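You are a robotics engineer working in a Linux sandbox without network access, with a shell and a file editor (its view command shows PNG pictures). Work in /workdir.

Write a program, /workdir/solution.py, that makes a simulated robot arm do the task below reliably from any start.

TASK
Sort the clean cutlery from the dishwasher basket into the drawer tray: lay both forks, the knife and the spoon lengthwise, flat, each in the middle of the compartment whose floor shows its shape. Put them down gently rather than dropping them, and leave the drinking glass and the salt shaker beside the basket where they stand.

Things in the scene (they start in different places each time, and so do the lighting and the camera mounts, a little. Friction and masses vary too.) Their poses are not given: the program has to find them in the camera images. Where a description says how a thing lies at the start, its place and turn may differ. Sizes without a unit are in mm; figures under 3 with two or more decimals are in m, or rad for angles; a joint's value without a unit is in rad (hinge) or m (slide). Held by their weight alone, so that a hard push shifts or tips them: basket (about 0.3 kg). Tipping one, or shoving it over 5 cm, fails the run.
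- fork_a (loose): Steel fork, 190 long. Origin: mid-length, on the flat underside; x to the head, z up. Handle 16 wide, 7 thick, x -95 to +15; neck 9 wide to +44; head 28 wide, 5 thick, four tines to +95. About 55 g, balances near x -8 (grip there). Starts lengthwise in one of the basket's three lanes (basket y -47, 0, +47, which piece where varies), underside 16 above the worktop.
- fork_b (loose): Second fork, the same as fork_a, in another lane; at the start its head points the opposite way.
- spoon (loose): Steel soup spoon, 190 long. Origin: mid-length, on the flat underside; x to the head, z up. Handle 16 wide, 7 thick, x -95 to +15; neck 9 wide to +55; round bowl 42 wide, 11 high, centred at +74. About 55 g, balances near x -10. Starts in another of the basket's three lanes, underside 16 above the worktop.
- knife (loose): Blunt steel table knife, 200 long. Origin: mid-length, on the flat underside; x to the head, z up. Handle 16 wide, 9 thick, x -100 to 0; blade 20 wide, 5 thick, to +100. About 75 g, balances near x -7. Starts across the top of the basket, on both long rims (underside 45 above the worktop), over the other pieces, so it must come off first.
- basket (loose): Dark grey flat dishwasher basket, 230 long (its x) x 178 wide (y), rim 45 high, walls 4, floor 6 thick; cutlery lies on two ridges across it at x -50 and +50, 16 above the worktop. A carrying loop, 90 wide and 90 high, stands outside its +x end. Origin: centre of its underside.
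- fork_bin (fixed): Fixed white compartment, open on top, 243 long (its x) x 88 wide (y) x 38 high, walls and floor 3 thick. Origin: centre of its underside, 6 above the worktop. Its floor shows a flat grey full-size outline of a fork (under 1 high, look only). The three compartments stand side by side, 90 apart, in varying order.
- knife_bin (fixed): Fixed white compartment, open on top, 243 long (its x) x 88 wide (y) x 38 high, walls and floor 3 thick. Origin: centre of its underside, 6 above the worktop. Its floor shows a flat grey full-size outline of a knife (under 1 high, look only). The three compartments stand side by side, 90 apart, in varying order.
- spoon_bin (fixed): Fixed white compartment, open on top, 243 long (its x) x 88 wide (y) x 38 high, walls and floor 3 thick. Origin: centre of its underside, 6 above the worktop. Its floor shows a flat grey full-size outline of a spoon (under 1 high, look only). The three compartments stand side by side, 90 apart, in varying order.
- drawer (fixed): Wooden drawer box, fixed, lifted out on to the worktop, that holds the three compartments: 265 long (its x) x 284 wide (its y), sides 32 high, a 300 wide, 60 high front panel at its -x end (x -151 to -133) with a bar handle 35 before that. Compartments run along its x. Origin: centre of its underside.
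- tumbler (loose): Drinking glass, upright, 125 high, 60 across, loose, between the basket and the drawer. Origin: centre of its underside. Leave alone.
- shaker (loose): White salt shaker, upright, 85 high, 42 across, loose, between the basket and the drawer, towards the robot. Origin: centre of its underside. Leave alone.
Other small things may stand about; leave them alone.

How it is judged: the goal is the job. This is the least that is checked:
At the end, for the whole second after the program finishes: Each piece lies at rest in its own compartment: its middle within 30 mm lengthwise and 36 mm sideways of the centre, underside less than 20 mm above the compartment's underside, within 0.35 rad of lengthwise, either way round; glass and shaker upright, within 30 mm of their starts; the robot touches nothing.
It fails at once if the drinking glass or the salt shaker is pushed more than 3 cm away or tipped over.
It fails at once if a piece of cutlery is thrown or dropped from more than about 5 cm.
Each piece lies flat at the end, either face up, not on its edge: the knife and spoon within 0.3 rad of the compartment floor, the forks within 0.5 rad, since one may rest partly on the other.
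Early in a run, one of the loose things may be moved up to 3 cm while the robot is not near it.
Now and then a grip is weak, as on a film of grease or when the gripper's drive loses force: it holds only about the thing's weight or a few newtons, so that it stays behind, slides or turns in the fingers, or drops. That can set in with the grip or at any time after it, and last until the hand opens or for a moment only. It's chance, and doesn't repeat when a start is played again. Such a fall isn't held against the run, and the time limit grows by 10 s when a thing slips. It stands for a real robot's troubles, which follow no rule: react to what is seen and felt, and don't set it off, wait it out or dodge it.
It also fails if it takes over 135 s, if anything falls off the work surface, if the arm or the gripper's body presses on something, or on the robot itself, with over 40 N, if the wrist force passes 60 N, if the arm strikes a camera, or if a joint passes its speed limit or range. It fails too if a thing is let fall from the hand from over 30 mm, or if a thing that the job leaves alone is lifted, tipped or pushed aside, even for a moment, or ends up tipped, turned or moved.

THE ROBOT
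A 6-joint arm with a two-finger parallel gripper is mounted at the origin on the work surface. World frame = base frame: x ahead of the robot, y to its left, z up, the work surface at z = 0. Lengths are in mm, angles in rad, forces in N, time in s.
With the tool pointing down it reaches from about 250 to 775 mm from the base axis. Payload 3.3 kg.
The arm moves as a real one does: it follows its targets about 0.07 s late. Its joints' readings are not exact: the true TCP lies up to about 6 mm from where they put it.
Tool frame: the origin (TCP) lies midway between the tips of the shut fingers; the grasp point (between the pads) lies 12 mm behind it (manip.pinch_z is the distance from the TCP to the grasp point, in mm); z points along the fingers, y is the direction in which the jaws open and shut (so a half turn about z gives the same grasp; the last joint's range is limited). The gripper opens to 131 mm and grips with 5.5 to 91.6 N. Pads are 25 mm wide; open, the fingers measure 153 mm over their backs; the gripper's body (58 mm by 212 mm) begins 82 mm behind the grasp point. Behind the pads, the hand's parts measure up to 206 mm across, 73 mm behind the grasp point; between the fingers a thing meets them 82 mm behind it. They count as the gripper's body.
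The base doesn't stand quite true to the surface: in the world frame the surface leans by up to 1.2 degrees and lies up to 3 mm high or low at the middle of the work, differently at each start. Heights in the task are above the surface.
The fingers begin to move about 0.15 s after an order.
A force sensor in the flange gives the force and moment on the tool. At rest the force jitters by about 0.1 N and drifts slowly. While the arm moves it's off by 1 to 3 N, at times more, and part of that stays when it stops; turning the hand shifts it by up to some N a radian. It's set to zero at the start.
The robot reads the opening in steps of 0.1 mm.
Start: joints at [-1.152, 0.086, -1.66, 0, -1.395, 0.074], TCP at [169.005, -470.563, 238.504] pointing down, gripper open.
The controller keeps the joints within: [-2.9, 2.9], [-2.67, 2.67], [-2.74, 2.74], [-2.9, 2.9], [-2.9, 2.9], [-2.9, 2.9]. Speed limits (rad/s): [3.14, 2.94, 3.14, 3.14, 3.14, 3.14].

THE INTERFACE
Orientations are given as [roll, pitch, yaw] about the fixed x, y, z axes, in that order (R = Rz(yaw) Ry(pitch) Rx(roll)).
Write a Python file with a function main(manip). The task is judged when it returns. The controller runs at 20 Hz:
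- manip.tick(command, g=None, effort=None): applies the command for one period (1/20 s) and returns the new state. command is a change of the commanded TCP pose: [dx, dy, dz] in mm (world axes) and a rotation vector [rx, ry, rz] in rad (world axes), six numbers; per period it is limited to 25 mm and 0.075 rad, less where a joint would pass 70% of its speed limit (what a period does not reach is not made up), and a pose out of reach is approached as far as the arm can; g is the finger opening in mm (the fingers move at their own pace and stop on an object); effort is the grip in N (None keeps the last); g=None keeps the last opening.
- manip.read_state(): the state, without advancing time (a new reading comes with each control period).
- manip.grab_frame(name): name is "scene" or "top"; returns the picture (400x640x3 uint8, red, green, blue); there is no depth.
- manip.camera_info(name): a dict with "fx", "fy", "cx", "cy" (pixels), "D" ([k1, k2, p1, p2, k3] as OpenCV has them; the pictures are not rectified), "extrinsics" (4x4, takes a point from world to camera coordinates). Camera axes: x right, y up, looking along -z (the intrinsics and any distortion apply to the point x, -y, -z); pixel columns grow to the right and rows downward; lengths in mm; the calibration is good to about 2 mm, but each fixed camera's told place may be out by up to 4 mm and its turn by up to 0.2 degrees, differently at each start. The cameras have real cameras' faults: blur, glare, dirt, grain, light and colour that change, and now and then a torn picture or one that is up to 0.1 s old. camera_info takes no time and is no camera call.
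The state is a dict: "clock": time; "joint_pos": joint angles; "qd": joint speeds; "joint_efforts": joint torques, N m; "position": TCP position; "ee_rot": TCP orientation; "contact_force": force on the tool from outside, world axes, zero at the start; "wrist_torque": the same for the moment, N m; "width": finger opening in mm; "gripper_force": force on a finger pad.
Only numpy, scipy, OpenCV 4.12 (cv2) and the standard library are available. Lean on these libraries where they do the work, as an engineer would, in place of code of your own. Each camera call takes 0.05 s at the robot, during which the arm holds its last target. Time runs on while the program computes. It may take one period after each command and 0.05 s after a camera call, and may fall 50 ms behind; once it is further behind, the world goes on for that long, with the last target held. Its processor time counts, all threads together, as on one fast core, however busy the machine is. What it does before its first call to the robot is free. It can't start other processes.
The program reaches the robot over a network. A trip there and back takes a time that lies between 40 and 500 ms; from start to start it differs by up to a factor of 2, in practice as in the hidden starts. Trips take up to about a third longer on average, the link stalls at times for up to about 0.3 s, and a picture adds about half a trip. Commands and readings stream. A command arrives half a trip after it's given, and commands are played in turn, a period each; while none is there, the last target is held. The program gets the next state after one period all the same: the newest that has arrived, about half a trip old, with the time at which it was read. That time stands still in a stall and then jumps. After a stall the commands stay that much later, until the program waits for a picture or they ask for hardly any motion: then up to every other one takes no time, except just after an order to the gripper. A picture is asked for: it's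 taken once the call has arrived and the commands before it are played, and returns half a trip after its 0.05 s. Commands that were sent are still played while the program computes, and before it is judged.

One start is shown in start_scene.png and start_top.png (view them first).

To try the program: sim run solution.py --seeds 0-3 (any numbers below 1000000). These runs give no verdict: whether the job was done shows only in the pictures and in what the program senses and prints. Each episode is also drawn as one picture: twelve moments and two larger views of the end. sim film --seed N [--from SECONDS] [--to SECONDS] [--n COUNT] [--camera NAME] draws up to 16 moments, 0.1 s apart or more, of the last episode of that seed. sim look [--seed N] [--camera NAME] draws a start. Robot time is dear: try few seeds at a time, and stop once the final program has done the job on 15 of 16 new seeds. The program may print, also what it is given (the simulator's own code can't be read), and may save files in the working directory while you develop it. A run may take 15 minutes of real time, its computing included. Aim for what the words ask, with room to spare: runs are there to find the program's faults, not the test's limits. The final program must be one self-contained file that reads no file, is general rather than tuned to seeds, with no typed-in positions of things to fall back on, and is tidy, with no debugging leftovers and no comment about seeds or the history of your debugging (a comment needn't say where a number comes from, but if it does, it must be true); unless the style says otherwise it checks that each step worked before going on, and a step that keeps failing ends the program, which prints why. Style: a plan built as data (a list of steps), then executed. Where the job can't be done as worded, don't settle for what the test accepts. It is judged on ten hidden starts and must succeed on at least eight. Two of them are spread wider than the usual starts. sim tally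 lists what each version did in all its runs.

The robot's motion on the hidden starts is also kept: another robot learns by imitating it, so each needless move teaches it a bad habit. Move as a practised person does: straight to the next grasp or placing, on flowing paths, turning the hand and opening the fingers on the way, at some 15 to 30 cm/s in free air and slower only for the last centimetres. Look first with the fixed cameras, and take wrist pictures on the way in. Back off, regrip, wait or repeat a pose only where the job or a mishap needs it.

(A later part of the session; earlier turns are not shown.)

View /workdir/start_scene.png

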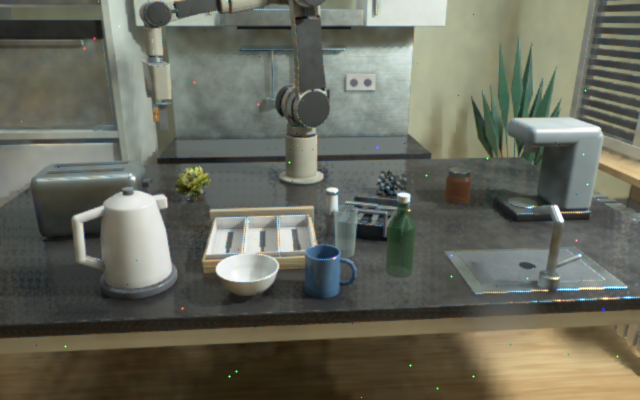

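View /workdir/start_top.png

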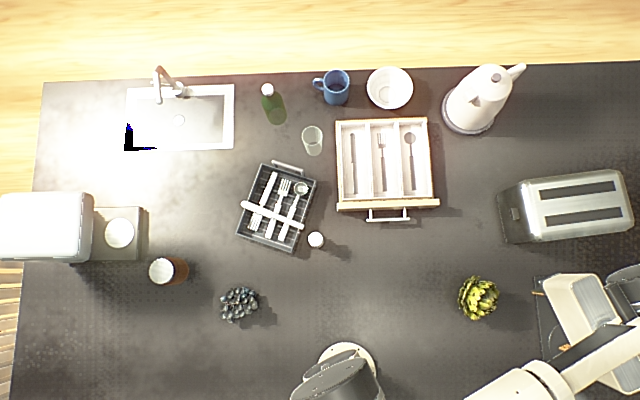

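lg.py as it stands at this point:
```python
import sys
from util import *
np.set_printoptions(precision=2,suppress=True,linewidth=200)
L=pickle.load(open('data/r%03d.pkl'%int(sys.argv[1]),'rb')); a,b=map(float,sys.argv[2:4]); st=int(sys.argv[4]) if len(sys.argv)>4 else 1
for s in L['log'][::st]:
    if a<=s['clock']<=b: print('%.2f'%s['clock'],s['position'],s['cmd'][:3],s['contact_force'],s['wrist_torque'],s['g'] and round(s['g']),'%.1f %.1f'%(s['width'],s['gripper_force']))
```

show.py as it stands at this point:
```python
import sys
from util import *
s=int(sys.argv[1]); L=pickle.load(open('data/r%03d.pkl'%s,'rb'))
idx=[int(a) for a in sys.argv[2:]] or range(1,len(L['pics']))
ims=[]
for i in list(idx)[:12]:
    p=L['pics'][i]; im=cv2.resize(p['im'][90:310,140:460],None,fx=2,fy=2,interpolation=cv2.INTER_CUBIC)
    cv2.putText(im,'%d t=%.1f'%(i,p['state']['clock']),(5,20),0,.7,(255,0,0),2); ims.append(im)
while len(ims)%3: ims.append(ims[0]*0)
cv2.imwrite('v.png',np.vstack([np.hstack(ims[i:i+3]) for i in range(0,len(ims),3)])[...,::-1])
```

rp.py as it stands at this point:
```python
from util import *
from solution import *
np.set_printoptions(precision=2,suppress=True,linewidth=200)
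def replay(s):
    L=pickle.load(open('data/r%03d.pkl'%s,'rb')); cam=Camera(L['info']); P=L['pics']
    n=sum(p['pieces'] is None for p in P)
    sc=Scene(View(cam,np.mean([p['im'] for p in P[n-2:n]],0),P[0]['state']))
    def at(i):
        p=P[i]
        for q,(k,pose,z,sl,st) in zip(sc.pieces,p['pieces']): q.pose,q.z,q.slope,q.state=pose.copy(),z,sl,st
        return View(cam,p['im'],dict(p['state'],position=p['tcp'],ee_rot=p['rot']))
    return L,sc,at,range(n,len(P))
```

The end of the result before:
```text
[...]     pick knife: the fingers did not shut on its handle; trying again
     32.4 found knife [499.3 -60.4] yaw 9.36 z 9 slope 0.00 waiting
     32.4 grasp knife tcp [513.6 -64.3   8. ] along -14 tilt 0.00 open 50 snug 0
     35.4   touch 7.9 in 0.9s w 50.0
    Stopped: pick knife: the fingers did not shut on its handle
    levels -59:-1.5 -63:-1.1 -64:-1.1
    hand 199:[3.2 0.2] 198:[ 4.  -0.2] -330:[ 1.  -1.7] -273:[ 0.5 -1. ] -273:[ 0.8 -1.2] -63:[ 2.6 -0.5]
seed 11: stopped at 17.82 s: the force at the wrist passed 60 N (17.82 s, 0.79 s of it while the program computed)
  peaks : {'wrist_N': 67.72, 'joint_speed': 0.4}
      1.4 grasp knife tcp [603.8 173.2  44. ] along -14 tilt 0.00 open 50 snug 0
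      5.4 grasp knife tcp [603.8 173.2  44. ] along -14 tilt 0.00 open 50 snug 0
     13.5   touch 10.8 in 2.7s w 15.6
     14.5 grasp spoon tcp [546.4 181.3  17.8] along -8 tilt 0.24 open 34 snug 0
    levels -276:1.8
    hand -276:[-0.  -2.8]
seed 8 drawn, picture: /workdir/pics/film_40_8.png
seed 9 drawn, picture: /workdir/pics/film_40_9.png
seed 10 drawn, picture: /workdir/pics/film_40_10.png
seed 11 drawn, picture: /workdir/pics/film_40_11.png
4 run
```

```bash
cd /workdir; python3 lg.py 11 16.6 18 2; python3 show.py 11; cp v.png v11.png; python3 show.py 9 6 7 8 9 10 11; cp v.png v9.png; python3 show.py 10 4 5 6 7 8 9; cp v.png v10.png; python3 lg.py 10 21 22.6 2
```

View /workdir/v11.png

View /workdir/v9.png

View /workdir/v10.png

```text
16.68 [ 454.19 -144.43  162.08] [ 3.35 13.41 -0.6 ] [-2.42  2.71  0.36] [-0.16  0.28 -0.04] 34 34.0 0.0
16.78 [ 453.32 -138.47  156.84] [ 3.32 13.27 -2.02] [-2.97  2.28 -0.23] [-0.17  0.33 -0.04] 34 34.0 0.0
16.89 [ 452.86 -130.91  150.51] [ 3.12 12.51 -4.41] [-2.17  2.94  0.18] [-0.19  0.4  -0.04] 34 34.0 0.0
16.98 [ 453.02 -123.57  144.77] [ 2.09  8.36 -6.65] [-2.75  2.41 -0.72] [-0.19  0.43 -0.04] 34 34.0 0.0
17.07 [ 453.57 -116.46  138.68] [ 1.01  4.05 -8.34] [-3.36  1.99 -0.51] [-0.22  0.48 -0.06] 34 34.0 0.0
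17.17 [ 455.38 -107.23  131.49] [  0.09   0.36 -10.75] [-2.84  1.39  0.09] [-0.23  0.5  -0.04] 34 34.0 0.0
17.27 [458.58 -94.54 121.1 ] [  0.     0.   -13.31] [-3.68  2.26 -1.69] [-0.26  0.58 -0.06] 34 34.0 0.0
17.38 [463.66 -78.39 106.8 ] [  0.     0.   -10.76] [-3.45  3.22 -0.31] [-0.17  0.55 -0.02] 34 34.0 0.0
17.47 [466.34 -68.69  93.86] [ 0.    0.   -7.82] [-3.4   2.79 -0.57] [-0.17  0.55 -0.02] 34 34.0 0.0
17.56 [468.44 -62.02  77.99] [ 0.    0.   -5.28] [-2.26  3.82  0.24] [-0.12  0.52 -0.  ] 34 34.0 0.0
17.68 [470.16 -59.64  50.63] [ 0.    0.   -3.56] [-2.03  1.92  0.39] [-0.18  0.51 -0.04] 34 34.0 0.0
21.09 [510.2  -58.71   8.81] [ 0.    0.   -0.17] [-0.52 -2.1   4.14] [0.14 0.04 0.08] None 50.0 1.9
21.17 [510.21 -58.71   8.71] [0. 0. 0.] [-1.18 -2.31  8.7 ] [0.26 0.27 0.11] None 50.0 4.0
21.26 [510.22 -58.71   8.64] [0. 0. 0.] [-2.04 -2.11 12.71] [0.37 0.51 0.11] 0 50.0 6.1
21.39 [510.22 -58.71   8.58] [0. 0. 0.] [-3.09 -1.91 17.18] [0.48 0.79 0.1 ] None 50.0 8.3
21.94 [509.87 -62.06   8.61] [0. 0. 0.] [ -2.56 -16.25   3.03] [-2.32  0.25  0.7 ] 31 30.8 20.1
22.04 [509.86 -62.09   8.6 ] [0. 0. 0.] [ -2.47 -15.14   3.36] [-2.12  0.24  0.7 ] 32 30.7 19.9
22.15 [509.87 -62.08   8.6 ] [0. 0. 0.] [ -2.63 -15.3    3.21] [-2.12  0.23  0.69] 50 30.7 19.9
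22.25 [509.87 -62.08   8.61] [0. 0. 0.] [ -2.58 -15.31   3.28] [-2.13  0.25  0.69] None 30.7 19.9
22.35 [509.87 -62.09   8.61] [0. 0. 0.] [ -2.53 -15.33   3.11] [-2.12  0.25  0.68] None 30.7 19.9
22.45 [509.88 -62.03   8.62] [0. 0. 0.] [ -2.17 -12.37   4.69] [-1.67  0.28  0.42] None 31.1 13.4
22.55 [509.96 -62.04   8.67] [0. 0. 0.] [ -0.27 -10.7   11.18] [-1.62  0.21  0.18] None 35.5 5.6
22.58 [509.96 -62.05   8.68] [0.   0.   1.84] [ -0.32 -11.69  12.  ] [-1.73  0.22  0.21] None 40.3 6.1
```

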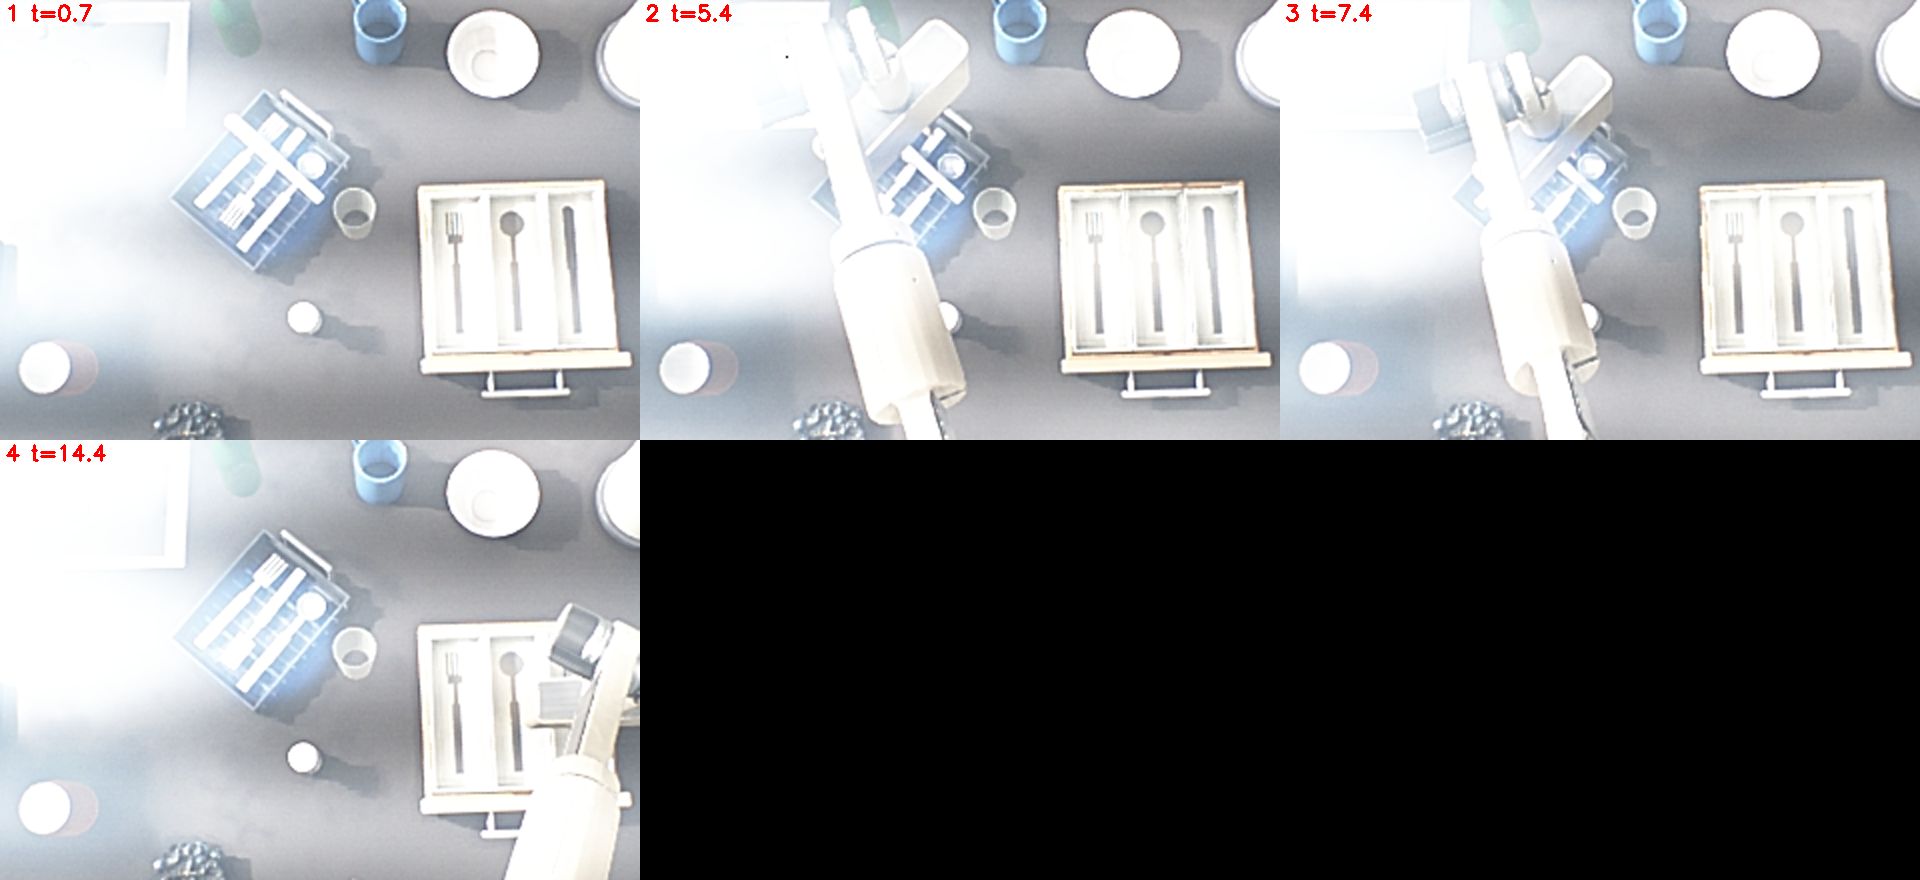

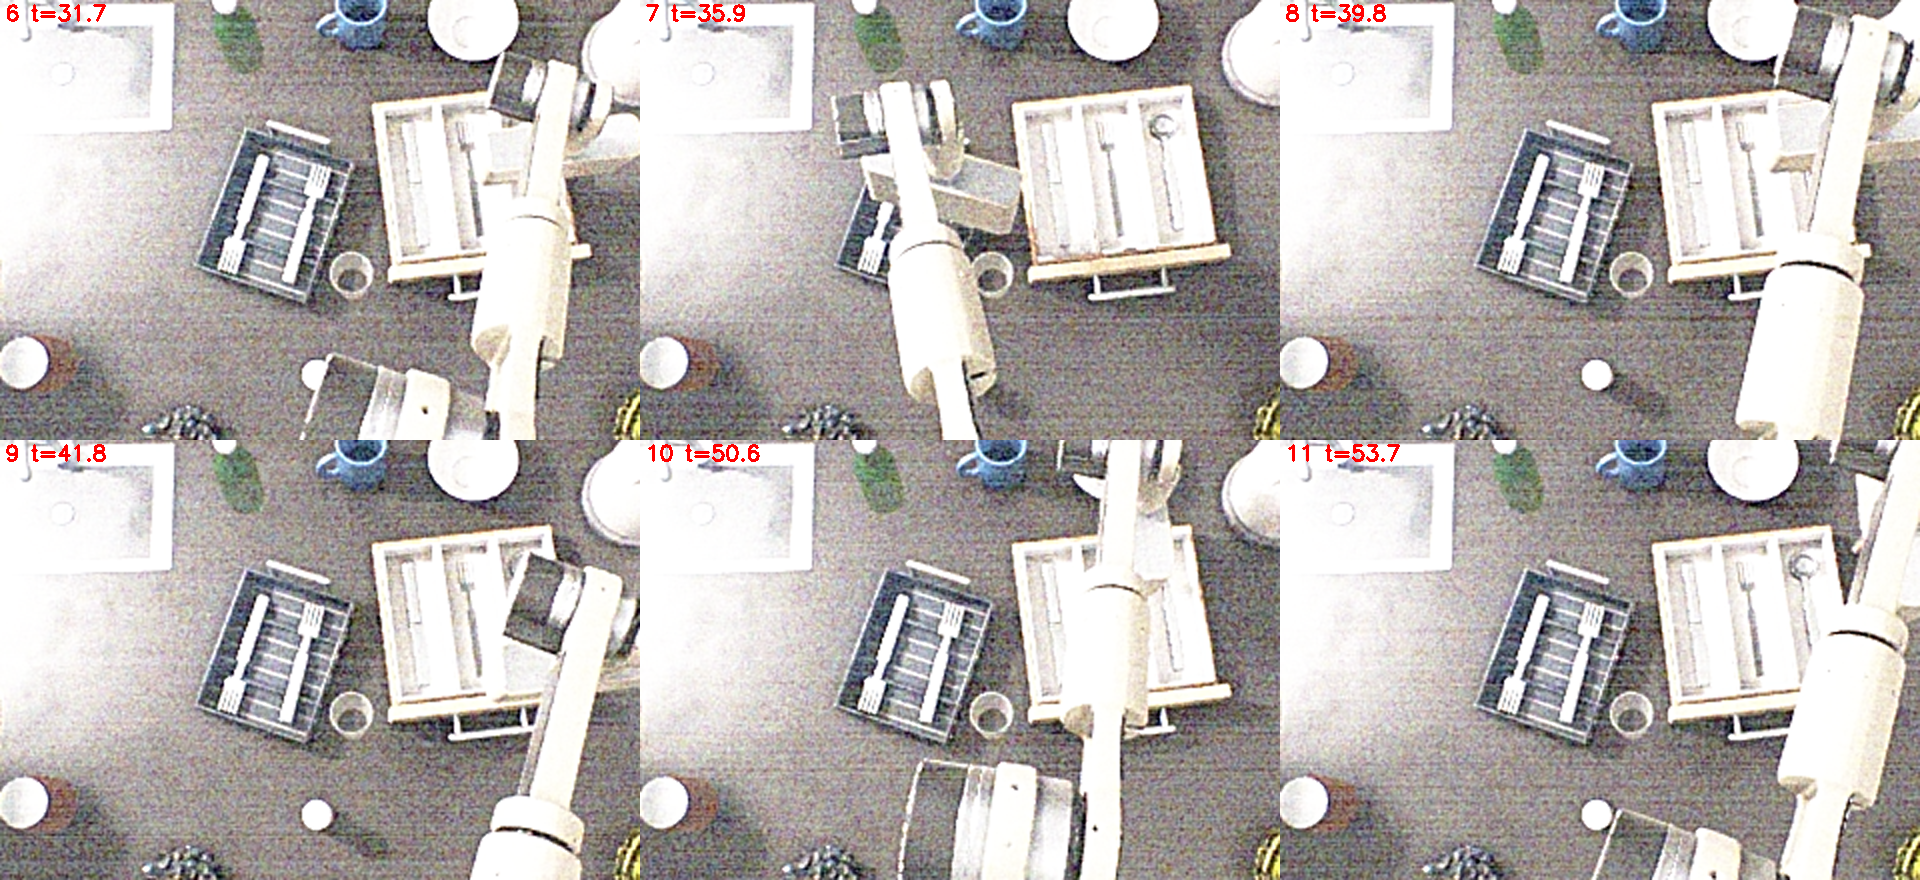

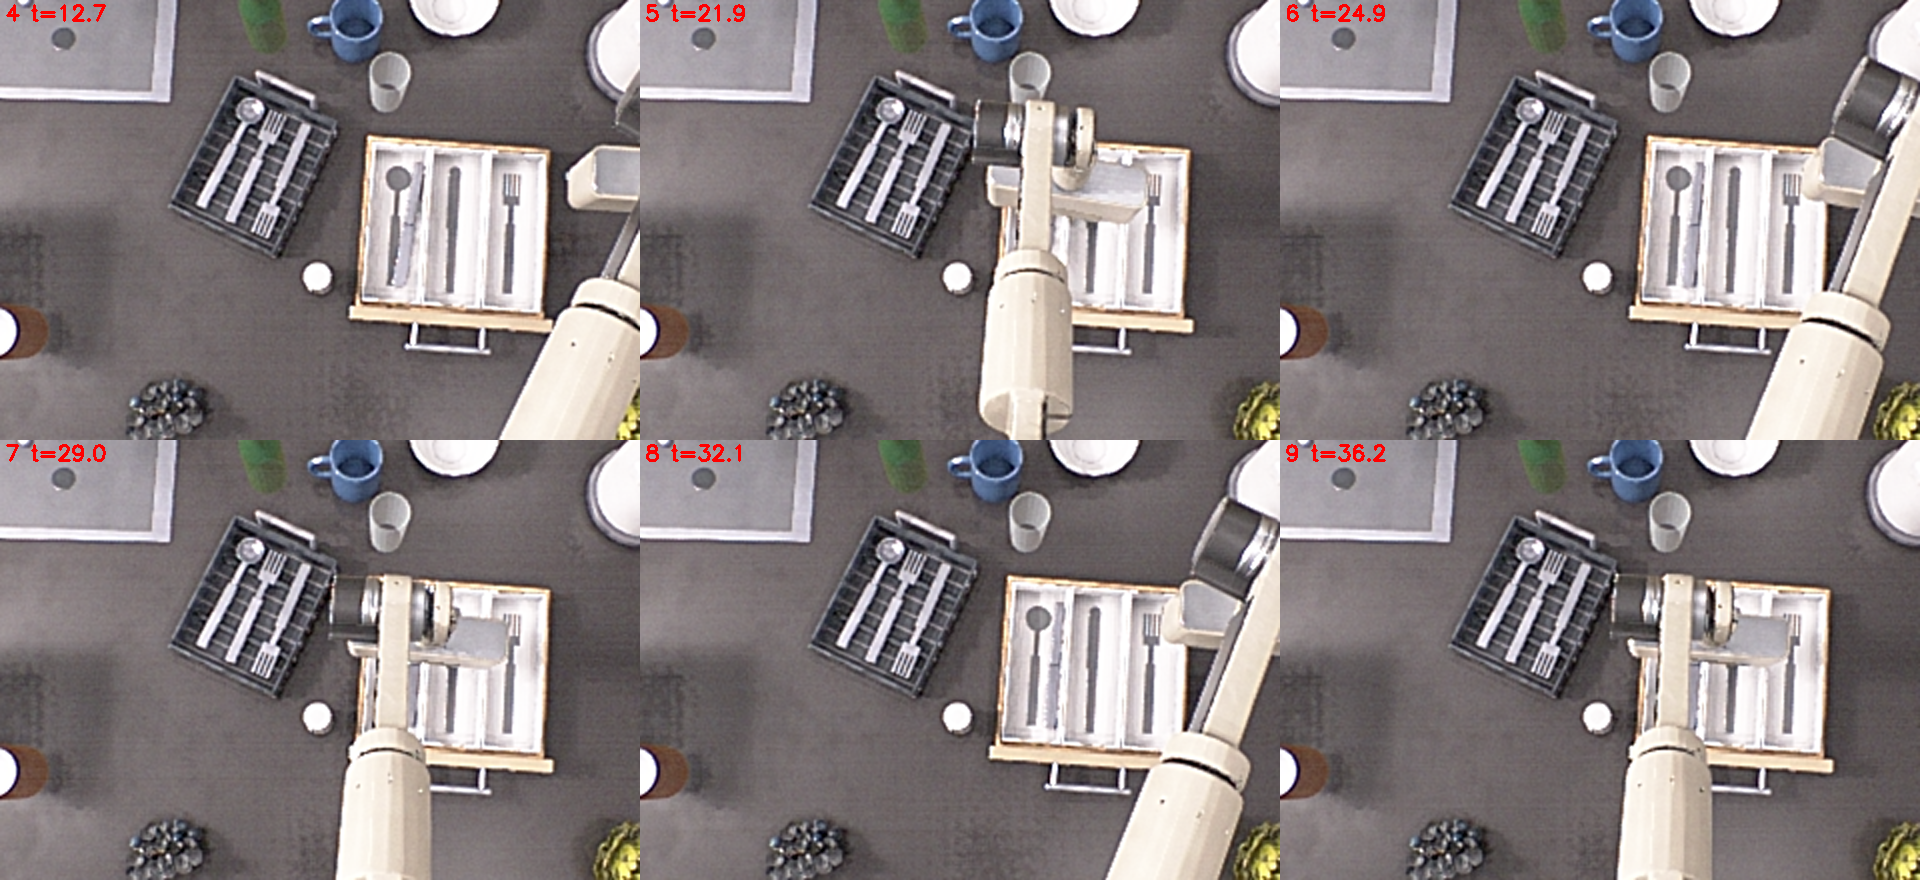

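```bash
cd /workdir; cat > t11.py <<'E'
from rp import *
L=pickle.load(open('data/r011.pkl','rb')); print([ (round(s['clock'],1),round(s['joint_pos'][5],2)) for s in L['log'][-70::8]])
L,sc,at,I=replay(9); v=at(8); p=sc.pieces[2]; print(L['pics'][8]['pieces'])
f=sc.search([v],p,p.pose,(230,230),span(0,6.21,.07),20); print(f[:8])
print(sc.search([v],p,p.pose,(5,5),[0],20,[sc.at_first[p].pose])[:2])
bg,un=sc.background(v,p); ch=v.grey-bg
cv2.imwrite('v.png',cv2.resize(np.hstack([x[90:310,140:460] for x in (bg,128+ch,128+128*v.relief(np.tanh(abs(ch)/35),un))]),None,fx=2,fy=2).clip(0,255).astype('u1'))
E
python3 t11.py
```

View /workdir/v.png

```text
[(13.6, np.float64(2.62)), (14.6, np.float64(2.62)), (15.0, np.float64(2.62)), (15.4, np.float64(2.62)), (15.8, np.float64(2.7)), (16.2, np.float64(2.9)), (16.6, np.float64(2.9)), (17.0, np.float64(2.9)), (17.4, np.float64(2.9))]
[('knife', array([589.69, -51.55,   3.24]), 9, 0.0, 'placed'), ('spoon', array([ 606.7 , -230.75,    0.09]), 9, 0.0, 'placed'), ('fork', array([547.48, -12.02,  -0.3 ]), 16, 0.0, 'lost'), ('fork', array([550.04, 215.33,   2.83]), 16, 0.0, 'waiting')]
[(array([699.92, -62.82,   7.95]), np.float64(0.5182007551193237)), (array([699.9 , -62.71,   1.66]), np.float64(0.5181117653846741)), (array([701.34, -70.83,   7.94]), np.float64(0.48902761936187744)), (array([ 705.19, -102.88,    4.83]), np.float64(0.4451243281364441)), (array([ 705.49, -100.94,    4.84]), np.float64(0.443490207195282)), (array([699.3 , -63.14,   4.73]), np.float64(0.3233308792114258))]
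[(array([533.02, 130.54,  -0.27]), np.float64(1.470487117767334)), (array([513.18, 135.4 ,   2.84]), np.float64(1.0735411643981934))]
```

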